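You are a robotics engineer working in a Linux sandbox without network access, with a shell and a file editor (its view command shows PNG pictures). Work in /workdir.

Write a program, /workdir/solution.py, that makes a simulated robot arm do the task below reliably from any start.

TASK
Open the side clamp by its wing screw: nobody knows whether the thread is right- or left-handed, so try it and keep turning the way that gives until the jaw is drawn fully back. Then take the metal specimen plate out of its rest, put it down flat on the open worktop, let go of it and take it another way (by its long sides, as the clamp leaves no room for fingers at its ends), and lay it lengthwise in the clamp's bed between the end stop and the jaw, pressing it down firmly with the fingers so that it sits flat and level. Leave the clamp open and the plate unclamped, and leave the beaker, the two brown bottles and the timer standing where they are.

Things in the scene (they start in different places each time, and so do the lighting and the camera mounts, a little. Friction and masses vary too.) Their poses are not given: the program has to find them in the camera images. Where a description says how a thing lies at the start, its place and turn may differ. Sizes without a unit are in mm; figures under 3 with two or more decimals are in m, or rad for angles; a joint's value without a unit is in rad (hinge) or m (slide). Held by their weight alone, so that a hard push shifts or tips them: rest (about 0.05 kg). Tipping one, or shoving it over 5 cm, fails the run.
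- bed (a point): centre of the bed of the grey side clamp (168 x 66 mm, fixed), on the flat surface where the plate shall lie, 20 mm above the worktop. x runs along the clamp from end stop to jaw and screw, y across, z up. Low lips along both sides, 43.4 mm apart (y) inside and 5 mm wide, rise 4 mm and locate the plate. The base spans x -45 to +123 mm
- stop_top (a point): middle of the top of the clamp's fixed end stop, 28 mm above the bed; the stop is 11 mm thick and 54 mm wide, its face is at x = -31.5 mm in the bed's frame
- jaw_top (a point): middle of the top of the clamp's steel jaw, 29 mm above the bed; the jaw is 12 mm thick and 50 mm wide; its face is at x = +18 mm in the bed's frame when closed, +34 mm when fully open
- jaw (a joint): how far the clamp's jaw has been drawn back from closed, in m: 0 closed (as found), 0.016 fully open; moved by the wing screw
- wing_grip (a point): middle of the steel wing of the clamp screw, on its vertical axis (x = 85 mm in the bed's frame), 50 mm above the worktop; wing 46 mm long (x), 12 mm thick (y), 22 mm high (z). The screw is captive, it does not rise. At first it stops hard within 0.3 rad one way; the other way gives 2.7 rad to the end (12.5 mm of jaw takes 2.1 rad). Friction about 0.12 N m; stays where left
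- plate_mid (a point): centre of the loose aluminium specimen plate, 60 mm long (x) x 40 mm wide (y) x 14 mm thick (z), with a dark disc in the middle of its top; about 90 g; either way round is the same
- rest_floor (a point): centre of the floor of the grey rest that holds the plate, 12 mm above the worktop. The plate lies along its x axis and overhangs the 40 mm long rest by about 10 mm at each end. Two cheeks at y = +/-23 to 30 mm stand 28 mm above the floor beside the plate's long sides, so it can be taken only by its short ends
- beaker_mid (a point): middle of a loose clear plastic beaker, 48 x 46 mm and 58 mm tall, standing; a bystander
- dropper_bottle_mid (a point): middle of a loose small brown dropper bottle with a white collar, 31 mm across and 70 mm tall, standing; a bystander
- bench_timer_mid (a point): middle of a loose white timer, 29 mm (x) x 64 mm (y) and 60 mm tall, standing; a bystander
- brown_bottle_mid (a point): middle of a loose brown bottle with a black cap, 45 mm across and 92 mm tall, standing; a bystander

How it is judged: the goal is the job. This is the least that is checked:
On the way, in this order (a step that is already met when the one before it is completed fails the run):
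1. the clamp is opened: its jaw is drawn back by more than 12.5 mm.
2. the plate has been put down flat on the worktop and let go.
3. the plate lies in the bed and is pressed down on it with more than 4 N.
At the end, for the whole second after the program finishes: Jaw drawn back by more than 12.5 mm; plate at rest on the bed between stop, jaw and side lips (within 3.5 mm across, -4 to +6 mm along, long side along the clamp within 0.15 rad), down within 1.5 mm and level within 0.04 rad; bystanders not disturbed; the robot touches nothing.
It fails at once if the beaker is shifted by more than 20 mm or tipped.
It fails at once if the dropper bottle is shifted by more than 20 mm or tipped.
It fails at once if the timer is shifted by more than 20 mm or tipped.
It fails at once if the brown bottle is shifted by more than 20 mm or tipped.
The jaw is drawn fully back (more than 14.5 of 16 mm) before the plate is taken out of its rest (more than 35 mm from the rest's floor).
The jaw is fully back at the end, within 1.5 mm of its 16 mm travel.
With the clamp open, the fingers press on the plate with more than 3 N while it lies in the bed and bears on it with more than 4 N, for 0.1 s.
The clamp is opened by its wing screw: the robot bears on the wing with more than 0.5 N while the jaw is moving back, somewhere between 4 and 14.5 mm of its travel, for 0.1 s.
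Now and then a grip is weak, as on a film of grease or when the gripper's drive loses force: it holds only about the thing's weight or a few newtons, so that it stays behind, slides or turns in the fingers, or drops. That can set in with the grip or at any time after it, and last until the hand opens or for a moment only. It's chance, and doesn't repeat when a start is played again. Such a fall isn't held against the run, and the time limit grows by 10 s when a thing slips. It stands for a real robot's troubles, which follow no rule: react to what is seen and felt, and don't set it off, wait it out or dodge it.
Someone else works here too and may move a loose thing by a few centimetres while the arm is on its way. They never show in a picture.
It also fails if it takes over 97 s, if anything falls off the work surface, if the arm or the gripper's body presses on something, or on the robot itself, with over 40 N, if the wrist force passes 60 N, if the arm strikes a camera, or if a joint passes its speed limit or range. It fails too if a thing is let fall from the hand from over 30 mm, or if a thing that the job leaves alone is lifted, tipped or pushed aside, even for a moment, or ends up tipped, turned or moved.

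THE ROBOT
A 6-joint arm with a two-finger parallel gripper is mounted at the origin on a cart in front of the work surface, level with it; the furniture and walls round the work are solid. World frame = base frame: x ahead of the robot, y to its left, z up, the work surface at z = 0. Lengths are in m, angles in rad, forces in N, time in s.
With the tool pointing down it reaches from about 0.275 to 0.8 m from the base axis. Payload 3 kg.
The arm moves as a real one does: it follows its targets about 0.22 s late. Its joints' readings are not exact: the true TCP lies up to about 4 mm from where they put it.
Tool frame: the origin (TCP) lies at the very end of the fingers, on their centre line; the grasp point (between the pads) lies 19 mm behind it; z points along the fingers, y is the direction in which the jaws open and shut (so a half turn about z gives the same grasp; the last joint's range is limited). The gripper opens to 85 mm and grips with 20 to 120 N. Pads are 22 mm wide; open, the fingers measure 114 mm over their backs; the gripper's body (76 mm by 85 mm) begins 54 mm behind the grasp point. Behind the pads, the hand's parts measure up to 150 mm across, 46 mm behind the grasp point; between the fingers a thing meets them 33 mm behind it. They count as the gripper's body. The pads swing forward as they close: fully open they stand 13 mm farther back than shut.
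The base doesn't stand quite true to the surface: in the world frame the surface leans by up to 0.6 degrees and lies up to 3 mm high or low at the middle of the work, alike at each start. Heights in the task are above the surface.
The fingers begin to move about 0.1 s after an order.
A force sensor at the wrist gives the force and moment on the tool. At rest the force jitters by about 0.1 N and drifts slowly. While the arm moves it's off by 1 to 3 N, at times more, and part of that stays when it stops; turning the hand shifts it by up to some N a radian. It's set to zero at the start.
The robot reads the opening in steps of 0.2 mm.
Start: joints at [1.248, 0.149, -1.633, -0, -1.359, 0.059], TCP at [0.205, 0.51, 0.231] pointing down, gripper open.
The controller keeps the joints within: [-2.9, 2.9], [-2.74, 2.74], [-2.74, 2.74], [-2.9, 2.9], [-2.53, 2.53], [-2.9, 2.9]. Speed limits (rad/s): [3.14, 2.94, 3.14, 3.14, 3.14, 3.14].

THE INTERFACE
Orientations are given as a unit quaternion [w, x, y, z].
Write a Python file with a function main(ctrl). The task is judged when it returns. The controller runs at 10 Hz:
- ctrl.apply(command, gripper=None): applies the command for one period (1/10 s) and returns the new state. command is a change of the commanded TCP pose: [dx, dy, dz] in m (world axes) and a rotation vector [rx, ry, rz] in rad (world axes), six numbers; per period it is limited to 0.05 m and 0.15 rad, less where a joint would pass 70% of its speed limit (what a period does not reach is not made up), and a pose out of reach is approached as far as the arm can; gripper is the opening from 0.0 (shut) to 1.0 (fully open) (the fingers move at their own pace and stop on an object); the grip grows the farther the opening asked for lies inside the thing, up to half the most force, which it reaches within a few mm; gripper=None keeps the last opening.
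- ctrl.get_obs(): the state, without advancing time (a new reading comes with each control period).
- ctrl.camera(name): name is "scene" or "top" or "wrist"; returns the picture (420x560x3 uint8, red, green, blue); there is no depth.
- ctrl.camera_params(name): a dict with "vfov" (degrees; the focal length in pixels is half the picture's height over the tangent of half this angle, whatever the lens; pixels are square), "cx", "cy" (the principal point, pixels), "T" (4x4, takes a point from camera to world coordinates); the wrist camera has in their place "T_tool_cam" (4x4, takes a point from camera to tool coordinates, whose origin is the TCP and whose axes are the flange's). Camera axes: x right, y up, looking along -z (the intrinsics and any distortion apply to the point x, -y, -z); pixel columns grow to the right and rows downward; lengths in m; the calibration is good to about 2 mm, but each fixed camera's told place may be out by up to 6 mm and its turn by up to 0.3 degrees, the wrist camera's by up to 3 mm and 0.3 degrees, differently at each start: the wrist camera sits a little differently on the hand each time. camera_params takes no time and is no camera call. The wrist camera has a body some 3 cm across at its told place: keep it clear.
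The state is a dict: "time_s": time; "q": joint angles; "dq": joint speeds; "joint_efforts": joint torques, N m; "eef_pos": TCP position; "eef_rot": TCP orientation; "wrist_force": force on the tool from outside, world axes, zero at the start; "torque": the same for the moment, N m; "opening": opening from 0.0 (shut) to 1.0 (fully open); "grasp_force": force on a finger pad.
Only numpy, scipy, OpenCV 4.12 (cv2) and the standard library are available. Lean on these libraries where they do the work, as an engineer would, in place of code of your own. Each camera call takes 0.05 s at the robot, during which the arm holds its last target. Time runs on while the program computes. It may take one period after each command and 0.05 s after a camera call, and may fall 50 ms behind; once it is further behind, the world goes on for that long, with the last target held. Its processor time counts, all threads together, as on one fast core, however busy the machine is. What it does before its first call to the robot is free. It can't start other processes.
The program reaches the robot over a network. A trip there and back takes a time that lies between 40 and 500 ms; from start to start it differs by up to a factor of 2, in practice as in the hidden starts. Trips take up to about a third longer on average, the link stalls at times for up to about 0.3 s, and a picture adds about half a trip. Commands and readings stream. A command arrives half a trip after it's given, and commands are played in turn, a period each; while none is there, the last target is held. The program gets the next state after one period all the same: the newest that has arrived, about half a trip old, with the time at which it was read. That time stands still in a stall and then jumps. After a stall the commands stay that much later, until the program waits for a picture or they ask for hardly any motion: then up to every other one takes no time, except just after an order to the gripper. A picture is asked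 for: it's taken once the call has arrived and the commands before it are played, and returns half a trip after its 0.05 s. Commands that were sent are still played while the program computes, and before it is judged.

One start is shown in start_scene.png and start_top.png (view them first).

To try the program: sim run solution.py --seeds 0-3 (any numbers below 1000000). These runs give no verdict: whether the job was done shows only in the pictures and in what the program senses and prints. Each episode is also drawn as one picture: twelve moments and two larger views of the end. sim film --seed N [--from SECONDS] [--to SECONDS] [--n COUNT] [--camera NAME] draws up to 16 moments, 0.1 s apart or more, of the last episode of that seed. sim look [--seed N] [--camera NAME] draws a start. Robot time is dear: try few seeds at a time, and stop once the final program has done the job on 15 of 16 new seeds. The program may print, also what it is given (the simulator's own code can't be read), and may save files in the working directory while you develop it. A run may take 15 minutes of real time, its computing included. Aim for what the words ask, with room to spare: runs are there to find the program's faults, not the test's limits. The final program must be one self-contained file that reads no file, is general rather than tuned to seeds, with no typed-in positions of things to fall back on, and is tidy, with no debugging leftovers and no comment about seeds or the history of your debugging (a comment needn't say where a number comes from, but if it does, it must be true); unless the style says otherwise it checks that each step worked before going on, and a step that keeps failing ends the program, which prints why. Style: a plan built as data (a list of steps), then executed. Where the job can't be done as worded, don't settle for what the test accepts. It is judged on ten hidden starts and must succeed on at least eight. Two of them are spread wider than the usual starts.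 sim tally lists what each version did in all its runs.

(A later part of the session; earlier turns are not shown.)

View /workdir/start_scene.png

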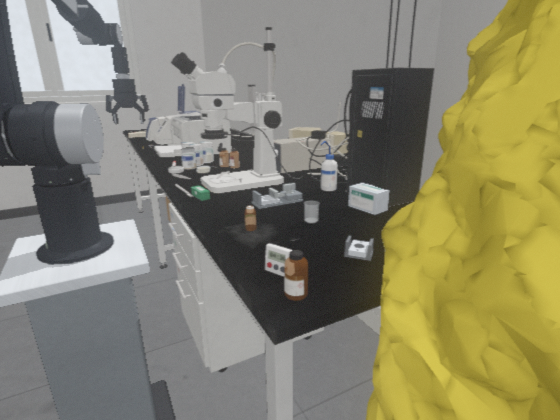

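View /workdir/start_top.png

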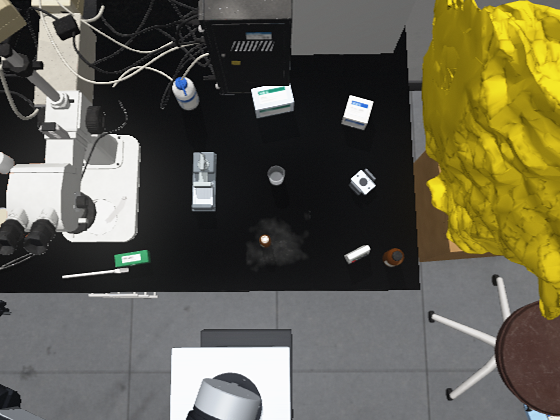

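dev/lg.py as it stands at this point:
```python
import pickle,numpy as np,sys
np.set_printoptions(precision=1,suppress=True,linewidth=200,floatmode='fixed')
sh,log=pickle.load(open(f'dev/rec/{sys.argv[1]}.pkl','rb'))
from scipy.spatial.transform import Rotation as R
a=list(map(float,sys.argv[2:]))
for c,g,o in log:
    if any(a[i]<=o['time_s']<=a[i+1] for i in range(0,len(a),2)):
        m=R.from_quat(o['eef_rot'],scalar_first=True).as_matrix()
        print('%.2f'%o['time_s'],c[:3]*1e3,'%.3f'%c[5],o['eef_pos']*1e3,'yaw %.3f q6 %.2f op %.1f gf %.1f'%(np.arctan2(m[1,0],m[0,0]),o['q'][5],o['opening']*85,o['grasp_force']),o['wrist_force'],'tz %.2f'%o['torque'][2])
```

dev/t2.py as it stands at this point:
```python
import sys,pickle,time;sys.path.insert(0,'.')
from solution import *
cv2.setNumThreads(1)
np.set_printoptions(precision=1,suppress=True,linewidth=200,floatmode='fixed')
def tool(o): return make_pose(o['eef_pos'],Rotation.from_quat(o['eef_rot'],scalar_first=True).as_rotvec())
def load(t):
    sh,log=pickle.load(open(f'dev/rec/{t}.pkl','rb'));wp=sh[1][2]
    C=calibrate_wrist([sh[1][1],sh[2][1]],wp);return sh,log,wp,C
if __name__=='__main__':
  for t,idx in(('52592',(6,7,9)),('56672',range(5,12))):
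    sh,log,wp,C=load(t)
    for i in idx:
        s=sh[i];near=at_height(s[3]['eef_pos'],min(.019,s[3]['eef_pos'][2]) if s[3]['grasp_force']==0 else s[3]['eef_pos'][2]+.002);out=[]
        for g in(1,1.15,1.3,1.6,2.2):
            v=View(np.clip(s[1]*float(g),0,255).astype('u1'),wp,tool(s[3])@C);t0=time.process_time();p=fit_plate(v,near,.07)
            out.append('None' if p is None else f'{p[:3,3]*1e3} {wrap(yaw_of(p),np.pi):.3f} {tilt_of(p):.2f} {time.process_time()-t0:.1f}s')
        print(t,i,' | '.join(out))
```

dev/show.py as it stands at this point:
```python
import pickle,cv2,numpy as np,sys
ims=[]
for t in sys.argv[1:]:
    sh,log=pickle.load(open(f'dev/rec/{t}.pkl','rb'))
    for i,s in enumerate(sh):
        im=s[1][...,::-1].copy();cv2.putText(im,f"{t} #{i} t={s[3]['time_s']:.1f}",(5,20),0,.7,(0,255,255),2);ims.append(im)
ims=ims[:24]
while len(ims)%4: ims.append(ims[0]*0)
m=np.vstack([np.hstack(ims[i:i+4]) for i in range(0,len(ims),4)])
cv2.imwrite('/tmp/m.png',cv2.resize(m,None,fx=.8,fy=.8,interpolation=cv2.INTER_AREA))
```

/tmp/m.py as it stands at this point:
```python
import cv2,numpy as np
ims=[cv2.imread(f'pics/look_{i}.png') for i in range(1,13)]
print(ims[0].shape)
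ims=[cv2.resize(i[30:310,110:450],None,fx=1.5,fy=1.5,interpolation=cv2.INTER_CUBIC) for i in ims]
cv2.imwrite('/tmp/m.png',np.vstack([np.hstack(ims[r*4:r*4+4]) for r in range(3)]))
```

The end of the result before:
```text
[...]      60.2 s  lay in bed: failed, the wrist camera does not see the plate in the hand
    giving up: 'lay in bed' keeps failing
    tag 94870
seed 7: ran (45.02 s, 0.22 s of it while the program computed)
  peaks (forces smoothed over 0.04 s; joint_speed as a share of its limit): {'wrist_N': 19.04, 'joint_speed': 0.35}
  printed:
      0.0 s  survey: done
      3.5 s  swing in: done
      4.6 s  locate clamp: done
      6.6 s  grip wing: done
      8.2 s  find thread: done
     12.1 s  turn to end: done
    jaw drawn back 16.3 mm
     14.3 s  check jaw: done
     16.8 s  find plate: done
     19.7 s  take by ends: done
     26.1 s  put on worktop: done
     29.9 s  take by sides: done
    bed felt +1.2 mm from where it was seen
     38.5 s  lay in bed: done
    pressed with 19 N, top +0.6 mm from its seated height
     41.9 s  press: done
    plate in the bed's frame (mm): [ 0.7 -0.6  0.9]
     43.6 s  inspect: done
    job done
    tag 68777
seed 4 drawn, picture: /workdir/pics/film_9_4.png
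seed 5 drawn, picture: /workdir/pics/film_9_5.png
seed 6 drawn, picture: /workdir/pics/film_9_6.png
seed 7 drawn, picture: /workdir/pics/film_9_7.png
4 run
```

```bash
cd /workdir; cat > dev/pick.py <<'E'
import pickle,cv2,numpy as np,sys
ims=[]
for a in sys.argv[1:]:
    t,*r=a.split(':');sh,log=pickle.load(open(f'dev/rec/{t}.pkl','rb'))
    for i,s in enumerate(sh):
        if float(r[0])<=s[3]['time_s']<=float(r[1]):
            im=cv2.resize(s[1][60:400,170:450,::-1],None,fx=1.5,fy=1.5,interpolation=cv2.INTER_CUBIC);cv2.putText(im,f"{t} #{i} t={s[3]['time_s']:.1f}",(5,20),0,.7,(0,255,255),2);ims.append(im)
ims=ims[:20]
while len(ims)%5: ims.append(ims[0]*0)
cv2.imwrite('/tmp/m.png',np.vstack([np.hstack(ims[i:i+5]) for i in range(0,len(ims),5)]))
E
python3 dev/pick.py 66792:30:53 52881:33:58 94870:32:55
```

View /tmp/m.png

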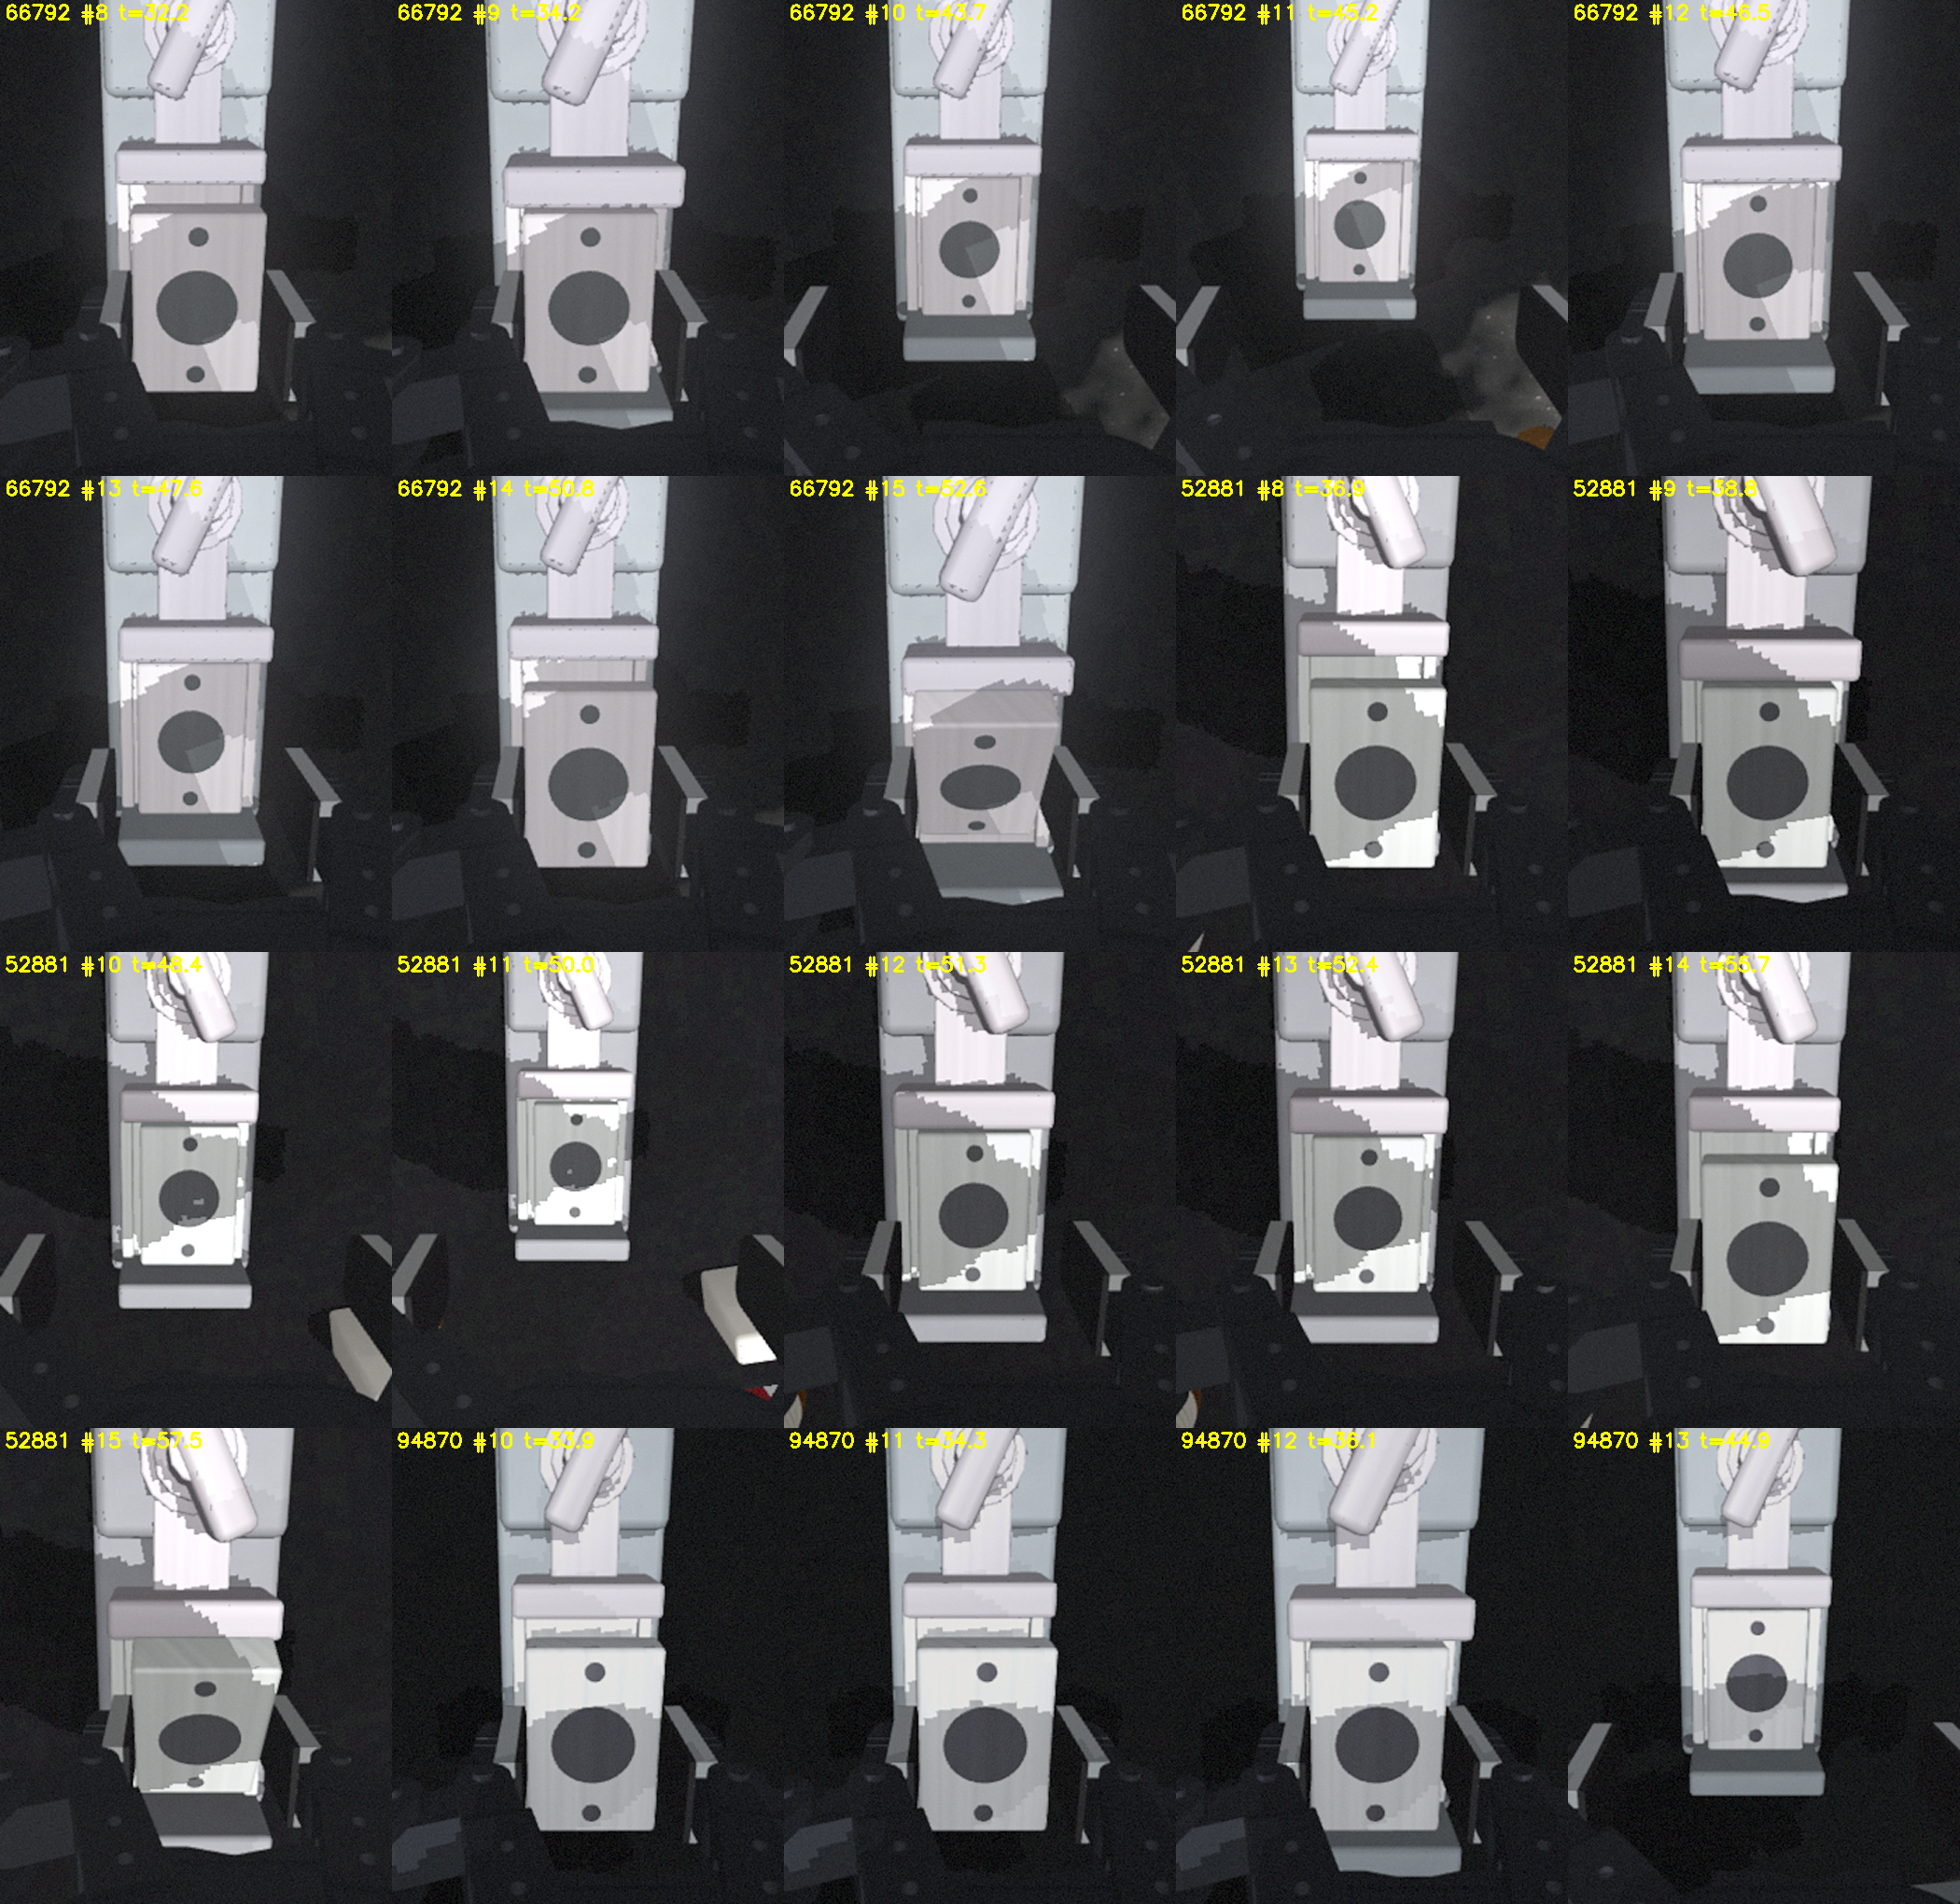

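```bash
cd /workdir; python3 dev/lg.py 66792 32 34.3 49.9 52.7; cat > dev/t3.py <<'E'
import sys;sys.path.insert(0,'dev')
from t2 import *
for t in sys.argv[1:]:
    sh,log,wp,C=load(t);top=View(sh[0][1],sh[0][2],sh[0][2]['T']);m,y=Bench(top).find_clamp()
    V=lambda i:View(sh[i][1],wp,tool(sh[i][3])@C)
    i0=max(i for i,s in enumerate(sh) if s[3]['time_s']<5.5)
    c=fit_clamp(V(i0),m,y);print(t,'cam',(C[:3,3]-wp['T_tool_cam'][:3,3])*1e3,'clamp',c[:3,3]*1e3)
    ci=np.linalg.inv(c)
    for i in range(i0+1,len(sh)):
        s=sh[i];p=transform(ci,s[3]['eef_pos'])
        if np.hypot(*p[:2])<.06:
            v=V(i);c2,a=v.fit(clamp_outline,c,(4,2,2),FLAT);d=ci@c2
            print('  ',i,'%.1f'%s[3]['time_s'],'tcp',p*1e3,'clamp refit',d[:3,3]*1e3,'%.3f %.2f'%(yaw_of(d),a),end=' ')
            if s[3]['time_s']>25:
                q=fit_plate(v,s[3]['eef_pos']+.003*Z if s[3]['grasp_force']>0 else transform(c,.007*Z),.03)
                if q is not None: q=ci@q;print('plate',q[:3,3]*1e3,'%.3f %.2f'%(wrap(yaw_of(q),np.pi),tilt_of(q)),end='')
            print()
E
OMP_NUM_THREADS=1 python3 dev/t3.py 52592 56672 66792 52881 94870 68777
```

```text
32.01 [0.0 0.0 0.0] 0.000 [583.2 -37.6  63.9] yaw -0.371 q6 0.36 op 39.0 gf 25.5 [ 0.3  0.4 -0.8] tz -0.01
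32.32 [ 0.1  0.2 -0.3] -0.000 [583.7 -37.4  63.9] yaw -0.371 q6 0.36 op 39.0 gf 25.5 [ 0.1  0.4 -1.0] tz -0.00
32.42 [ 0.1  0.2 -0.3] -0.000 [583.8 -37.4  63.8] yaw -0.371 q6 0.36 op 39.0 gf 25.5 [-0.1  0.4 -1.0] tz -0.00
32.52 [ 0.1  0.2 -0.3] -0.000 [583.9 -37.3  63.7] yaw -0.371 q6 0.36 op 39.0 gf 25.5 [-0.2  0.5 -1.2] tz -0.01
32.62 [ 0.0  0.0 -1.9] 0.000 [584.0 -37.0  63.4] yaw -0.372 q6 0.36 op 39.0 gf 25.5 [-0.3  0.4 -0.8] tz -0.02
32.72 [ 0.0  0.0 -3.7] 0.000 [584.1 -36.7  62.9] yaw -0.372 q6 0.36 op 39.0 gf 25.5 [ 0.2  0.7 -0.7] tz -0.02
32.81 [ 0.0  0.0 -5.6] 0.000 [584.5 -36.6  62.0] yaw -0.372 q6 0.36 op 39.0 gf 25.5 [-0.0  0.6 -0.6] tz -0.01
32.92 [ 0.0  0.0 -5.6] 0.000 [585.4 -36.6  59.6] yaw -0.373 q6 0.36 op 39.0 gf 25.5 [-0.1  0.0 -1.2] tz -0.01
33.02 [ 0.0  0.0 -5.6] 0.000 [586.5 -36.6  56.5] yaw -0.373 q6 0.36 op 39.0 gf 25.5 [-0.1  0.0 -1.0] tz -0.02
33.12 [ 0.0  0.0 -3.7] 0.000 [587.6 -36.5  51.9] yaw -0.373 q6 0.36 op 39.0 gf 25.5 [-1.1  1.6 -0.6] tz 0.01
33.22 [ 0.0  0.0 -1.9] 0.000 [587.1 -36.6  46.8] yaw -0.373 q6 0.36 op 39.0 gf 25.5 [-0.0  0.3 -1.1] tz -0.01
33.33 [0.0 0.0 0.0] 0.000 [585.7 -36.5  41.2] yaw -0.373 q6 0.36 op 39.0 gf 25.5 [ 0.7  0.6 -0.6] tz -0.01
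33.42 [0.0 0.0 0.0] 0.000 [584.9 -36.6  37.8] yaw -0.373 q6 0.36 op 39.0 gf 25.5 [ 0.6  0.5 -1.3] tz -0.01
33.52 [0.0 0.0 0.0] 0.000 [584.6 -36.5  36.2] yaw -0.373 q6 0.36 op 39.0 gf 25.5 [ 0.0  0.7 -1.1] tz -0.01
33.62 [0.0 0.0 0.0] 0.000 [584.5 -36.6  35.7] yaw -0.373 q6 0.36 op 39.0 gf 25.5 [ 0.1  0.6 -0.8] tz 0.01
33.72 [0.0 0.0 0.0] 0.000 [584.5 -36.5  35.4] yaw -0.373 q6 0.36 op 39.0 gf 25.5 [ 0.4  0.4 -0.6] tz -0.01
33.82 [0.0 0.0 0.0] 0.000 [584.4 -36.5  35.3] yaw -0.373 q6 0.36 op 39.0 gf 25.5 [ 0.2  0.5 -0.8] tz -0.02
34.30 [-0.1 -0.1 -0.3] 0.001 [584.2 -36.5  35.0] yaw -0.373 q6 0.36 op 39.0 gf 25.5 [ 0.2  0.4 -0.8] tz -0.00
49.93 [-0.2 -0.3 -1.4] -0.000 [581.8 -36.5  58.6] yaw -0.371 q6 0.36 op 39.0 gf 23.8 [-0.2  0.5 -0.3] tz -0.00
50.03 [-0.2 -0.3 -1.4] -0.000 [582.3 -36.6  62.9] yaw -0.371 q6 0.36 op 39.0 gf 23.8 [-0.0  0.3 -0.9] tz -0.01
50.13 [0.0 0.0 0.0] 0.000 [583.5 -36.6  64.6] yaw -0.371 q6 0.36 op 39.0 gf 23.8 [ 0.1  0.3 -1.3] tz -0.01
50.24 [0.0 0.0 0.0] 0.000 [583.6 -36.6  64.6] yaw -0.371 q6 0.36 op 39.0 gf 23.8 [ 0.3  0.5 -1.1] tz 0.00
50.33 [0.0 0.0 0.0] 0.000 [583.6 -36.6  64.6] yaw -0.371 q6 0.36 op 39.0 gf 23.8 [ 0.3  0.5 -1.0] tz -0.01
50.44 [0.0 0.0 0.0] 0.000 [583.6 -36.5  64.6] yaw -0.371 q6 0.36 op 39.0 gf 23.8 [ 0.3  0.4 -1.2] tz -0.01
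50.52 [0.0 0.0 0.0] 0.000 [583.6 -36.6  64.6] yaw -0.371 q6 0.36 op 39.0 gf 23.8 [ 0.2  0.5 -1.2] tz -0.02
50.63 [0.0 0.0 0.0] 0.000 [583.5 -36.7  64.7] yaw -0.371 q6 0.36 op 39.0 gf 23.8 [ 0.5  0.6 -1.5] tz -0.01
50.89 [ 0.5 -0.0 -0.3] -0.000 [583.5 -37.4  64.6] yaw -0.372 q6 0.36 op 39.0 gf 23.8 [ 0.2  0.5 -1.4] tz -0.01
50.99 [ 0.5 -0.0 -0.3] -0.000 [584.1 -37.4  65.1] yaw -0.372 q6 0.36 op 39.0 gf 23.8 [ 0.6  0.7 -1.2] tz -0.00
51.09 [ 0.5 -0.0 -0.3] -0.000 [584.5 -37.4  65.4] yaw -0.372 q6 0.36 op 39.0 gf 23.8 [ 0.4  0.5 -1.2] tz -0.00
51.20 [ 0.0  0.0 -1.8] 0.000 [585.4 -37.4  65.8] yaw -0.372 q6 0.36 op 39.0 gf 23.8 [ 0.5  0.8 -1.3] tz -0.01
51.29 [ 0.0  0.0 -3.6] 0.000 [586.1 -37.4  66.1] yaw -0.372 q6 0.36 op 39.0 gf 23.8 [ 0.3  0.9 -1.0] tz -0.00
51.39 [ 0.0  0.0 -5.4] 0.000 [586.9 -37.4  66.2] yaw -0.372 q6 0.36 op 39.0 gf 23.8 [ 0.3  1.0 -0.7] tz -0.01
51.50 [ 0.0  0.0 -5.4] 0.000 [587.9 -37.4  64.4] yaw -0.372 q6 0.36 op 39.0 gf 23.8 [ 0.1  0.8 -0.3] tz -0.00
51.59 [ 0.0  0.0 -5.4] 0.000 [588.5 -37.4  60.3] yaw -0.373 q6 0.36 op 39.0 gf 23.8 [ 0.5  0.4 -0.7] tz -0.01
51.68 [ 0.0  0.0 -3.6] 0.000 [589.3 -37.4  55.8] yaw -0.373 q6 0.36 op 39.0 gf 24.8 [-1.6  1.5  9.7] tz -0.01
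51.79 [ 0.0  0.0 -1.8] 0.000 [590.1 -37.4  51.2] yaw -0.373 q6 0.36 op 39.0 gf 25.8 [-3.8  1.7 11.1] tz -0.01
51.89 [0.0 0.0 0.0] 0.000 [590.0 -37.4  46.9] yaw -0.373 q6 0.36 op 39.0 gf 26.8 [-4.3  3.7 11.3] tz 0.02
51.99 [0.0 0.0 0.0] 0.000 [589.9 -37.4  43.6] yaw -0.373 q6 0.36 op 39.0 gf 27.5 [-3.7  4.0 10.4] tz 0.02
52.10 [0.0 0.0 0.0] 0.000 [589.9 -37.4  42.0] yaw -0.373 q6 0.36 op 39.0 gf 28.0 [-4.1  3.4 11.4] tz 0.03
52.20 [0.0 0.0 0.0] 0.000 [589.9 -37.4  41.4] yaw -0.373 q6 0.36 op 39.0 gf 28.2 [-4.3  3.5 11.6] tz 0.03
52.30 [0.0 0.0 0.0] 0.000 [589.9 -37.4  41.3] yaw -0.373 q6 0.36 op 39.0 gf 28.2 [-4.5  3.3 12.0] tz 0.03
52.39 [0.0 0.0 0.0] 0.000 [589.9 -37.4  41.1] yaw -0.373 q6 0.36 op 39.0 gf 28.2 [-4.4  3.2 11.0] tz 0.03
52592 cam [ 1.6  1.0 -0.9] clamp [532.5  45.2  21.5]
   4 12.4 tcp [35.4 40.0 93.0] clamp refit [-0.1  0.8  0.2] -0.002 0.78 
56672 cam [-0.8  1.4  0.7] clamp [ 451.9 -307.7   20.7]
   4 12.3 tcp [ 35.5 -40.0  93.8] clamp refit [0.2 0.3 0.5] -0.003 0.82 
   10 29.1 tcp [ 1.4 -0.0 43.3] clamp refit [-2.4  0.2  0.2] -0.000 0.52 plate [ 1.1  0.1 45.8] 0.001 0.00
   11 36.3 tcp [ 0.8 -0.5 57.4] clamp refit [0.1 0.2 0.2] -0.000 1.00 plate [ 1.0 -0.8  8.0] 0.001 0.00
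66792 cam [-1.2  1.6 -2.8] clamp [582.9 -36.5  20.8]
   3 13.3 tcp [35.7 39.7 93.6] clamp refit [ 0.5 -0.2  0.8] -0.002 0.76 
   8 32.2 tcp [ 1.0 -0.6 43.1] clamp refit [ 2.4  0.3 -0.3] 0.001 0.51 plate [ 1.0 -0.6 45.8] 0.001 0.00
   9 34.2 tcp [ 1.3  0.5 14.3] clamp refit [-1.0  0.2 -0.0] 0.001 0.51 plate [ 1.3  0.5 17.1] -0.001 0.00
   10 43.7 tcp [ 1.3 -0.3 58.7] clamp refit [-0.3  0.2  0.5] -0.000 1.00 plate [1.3 0.9 8.9] 0.000 0.12
   11 45.2 tcp [ 1.3  0.9 94.2] clamp refit [-0.3  0.0  0.5] -0.001 0.98 plate [-2.1 -0.8  0.4] -0.010 0.13
   12 46.5 tcp [-2.0 -0.3 32.7] clamp refit [-0.9  0.2 -0.3] 0.001 0.76 plate [1.3 0.9 8.8] 0.000 0.12
   13 47.6 tcp [ 0.7  0.7 38.8] clamp refit [-0.8  0.2 -0.0] 0.000 0.78 plate [1.5 1.0 9.1] 0.001 0.12
   14 50.8 tcp [ 0.9 -0.5 43.9] clamp refit [ 0.8  0.0 -0.2] -0.000 0.53 plate [-0.0 -0.5 45.0] 0.001 0.00
   15 52.6 tcp [ 6.9  1.8 20.4] clamp refit [-1.1  0.2  0.1] 0.001 0.52 
   16 54.5 tcp [-2.4 -2.2 38.9] clamp refit [-0.7  0.2 -0.1] 0.001 0.61 
   17 56.2 tcp [ 1.0  0.7 43.0] clamp refit [-0.8  0.1 -0.2] 0.001 0.64 
   18 58.0 tcp [ 1.6  1.4 43.6] clamp refit [-0.8  0.2 -0.2] 0.000 0.64 
52881 cam [-2.7  0.6 -1.8] clamp [ 476.2 -370.4   20.4]
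   3 14.9 tcp [ 35.5 -40.3  94.2] clamp refit [0.1 1.3 0.7] 0.001 0.75 
   8 36.9 tcp [ 1.1  0.6 43.2] clamp refit [-0.4  0.3 -0.1] 0.001 0.50 plate [ 0.3  0.6 45.6] 0.000 0.00
   9 38.8 tcp [ 1.9 -0.1 14.3] clamp refit [-0.5  0.6 -0.3] 0.002 0.56 plate [ 1.1 -0.1 16.7] 0.000 0.00
   10 48.4 tcp [ 0.8 -0.8 59.3] clamp refit [-0.1  0.4  0.4] 0.001 0.98 plate [-3.4 -2.1 -0.7] -0.007 0.14
   11 50.0 tcp [-3.0 -1.0 94.5] clamp refit [0.1 0.6 0.4] -0.000 0.99 plate [-2.2 -1.8  0.7] -0.005 0.12
   12 51.3 tcp [-2.2 -2.2 32.7] clamp refit [-0.5  0.6 -0.4] 0.001 0.71 plate [ 0.5 -1.1  7.9] -0.000 0.00
   13 52.4 tcp [ 0.2 -0.9 35.4] clamp refit [-0.2  0.9 -0.0] 0.003 0.76 plate [ 0.8 -0.7  8.1] 0.001 0.00
   14 55.7 tcp [ 0.9  0.1 42.6] clamp refit [-0.6  0.4 -0.0] 0.001 0.53 plate [ 0.3  0.1 45.4] 0.004 0.00
   15 57.5 tcp [ 5.7 -1.5 19.2] clamp refit [-0.5  0.6 -0.0] 0.001 0.55 plate [ 6.8 -1.5 23.3] -0.001 0.46
   18 69.4 tcp [ 1.6 -0.2 43.9] clamp refit [-4.5  0.6 -0.4] 0.001 0.57 plate [ 1.0 -0.2 46.2] 0.001 0.00
   19 69.8 tcp [ 1.5  0.1 43.2] clamp refit [-1.3  0.5 -0.1] 0.001 0.50 plate [ 0.9  0.1 45.4] -0.000 0.00
   20 71.7 tcp [ 1.7  0.0 14.7] clamp refit [-0.1  0.6 -0.2] 0.002 0.60 plate [ 1.2  0.0 16.9] 0.002 0.00
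   21 80.9 tcp [ 1.0 -0.4 59.4] clamp refit [0.0 0.4 0.4] 0.001 0.99 plate [-2.4 -1.1 -0.5] -0.008 0.14
   22 82.4 tcp [-2.1 -0.6 94.5] clamp refit [-0.5 -0.7  0.4] -0.000 0.92 plate [-1.7 -2.6  1.4] -0.008 0.12
   23 82.8 tcp [-2.4 -1.1 94.7] clamp refit [-0.1  0.3  0.1] 0.000 0.99 plate [-1.2 -1.7  1.4] -0.003 0.12
   24 84.2 tcp [-1.1 -1.6 33.1] clamp refit [-0.5  0.5 -0.3] 0.002 0.72 plate [ 1.3 -0.5  8.0] -0.000 0.00
   25 85.4 tcp [ 0.3 -2.1 35.6] clamp refit [-0.3  0.6 -0.0] 0.002 0.72 plate [ 1.5 -0.5  8.3] 0.001 0.00
   26 85.8 tcp [ 1.3 -0.3 35.7] clamp refit [-0.2  0.8 -0.0] 0.001 0.76 plate [ 1.4 -0.3  7.9] 0.000 0.00
   27 86.3 tcp [ 1.4 -0.1 35.7] clamp refit [-0.5  0.5 -0.1] 0.001 0.76 plate [ 1.3 -0.6  8.0] 0.001 0.00
   28 89.6 tcp [ 0.4  0.3 43.0] clamp refit [-0.7  0.5 -0.2] 0.001 0.51 plate [ 0.3  0.3 46.2] 0.002 0.00
   29 91.4 tcp [ 5.7 -2.8 18.8] clamp refit [-0.5  0.6  0.1] 0.001 0.50 
   32 103.8 tcp [ 1.4  0.2 43.1] clamp refit [-1.6  0.6 -1.0] 0.001 0.50 plate [ 1.0  0.2 46.0] 0.001 0.00
   33 105.6 tcp [ 1.5  0.1 13.5] clamp refit [-0.0  0.7 -0.2] 0.000 0.56 plate [ 1.1  0.1 16.5] 0.001 0.00
   34 116.5 tcp [ 0.9 -0.4 59.1] clamp refit [-0.0  0.4  0.4] 0.001 0.99 plate [-2.3 -0.9 -0.3] -0.009 0.15
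94870 cam [-0.6  0.7  1.7] clamp [437.6 124.9  20.8]
   4 14.2 tcp [35.3 39.8 93.9] clamp refit [ 0.5 -0.1  0.4] -0.003 0.83 
   10 33.9 tcp [ 1.6 -0.2 43.9] clamp refit [-1.7 -0.1 -1.3] 0.001 0.51 plate [ 1.6 -0.2 46.7] -0.001 0.00
   11 34.3 tcp [ 1.2 -0.3 43.0] clamp refit [ 0.9  0.1 -0.5] 0.001 0.53 plate [ 1.3 -0.3 45.9] -0.000 0.00
   12 36.1 tcp [ 1.1 -0.0 14.1] clamp refit [-0.7  0.1 -0.4] 0.001 0.59 plate [ 1.2 -0.0 16.8] -0.001 0.00
   13 44.9 tcp [ 1.2 -0.0 58.6] clamp refit [-0.1  0.1  0.2] 0.000 1.00 plate [0.5 0.8 7.5] -0.001 0.11
   14 46.4 tcp [ 0.3  1.1 94.1] clamp refit [-0.0  0.0  0.1] 0.000 1.00 plate [-2.2 -0.9  0.4] -0.009 0.14
   15 47.8 tcp [-2.2 -0.1 32.9] clamp refit [-0.7  0.0 -0.7] 0.001 0.78 plate [0.9 0.9 8.1] -0.001 0.11
   16 48.9 tcp [ 0.3 -0.2 37.7] clamp refit [-0.5  0.1 -0.3] 0.001 0.77 plate [1.0 1.0 8.3] -0.000 0.11
   17 52.3 tcp [ 1.6 -0.0 44.3] clamp refit [ 0.4  0.1 -0.5] 0.000 0.53 plate [ 0.1  0.0 45.3] 0.001 0.00
   18 54.1 tcp [ 5.6  2.3 19.5] clamp refit [-0.7  0.2 -0.4] 0.001 0.55 
   19 56.1 tcp [-1.4 -2.1 39.7] clamp refit [-0.1  0.3 -0.4] 0.001 0.64 
   20 56.6 tcp [-1.3 -2.0 39.5] clamp refit [-0.5  0.1 -0.4] 0.001 0.63 
   21 58.4 tcp [ 1.5 -1.1 43.1] clamp refit [-0.1  0.3 -0.4] 0.001 0.64 
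   22 60.2 tcp [ 2.1  1.3 44.0] clamp refit [-0.4  0.1 -0.5] 0.001 0.63 
68777 cam [-0.6  2.5  0.2] clamp [ 503.2 -265.8   20.8]
   4 14.3 tcp [ 35.3 -39.9  94.0] clamp refit [0.6 0.9 1.0] 0.001 0.80 
   9 33.4 tcp [ 0.7  0.2 42.9] clamp refit [-0.9  0.2 -0.4] 0.002 0.50 plate [ 0.7  0.2 45.5] 0.001 0.00
   10 35.2 tcp [ 1.7 -0.1 14.6] clamp refit [-0.2  0.5 -0.4] 0.002 0.50 plate [ 1.7 -0.1 17.4] -0.000 0.00
   11 43.6 tcp [ 1.2  0.0 58.4] clamp refit [0.2 0.2 0.2] 0.001 0.99 plate [ 0.7 -0.6  7.9] -0.002 0.00
```

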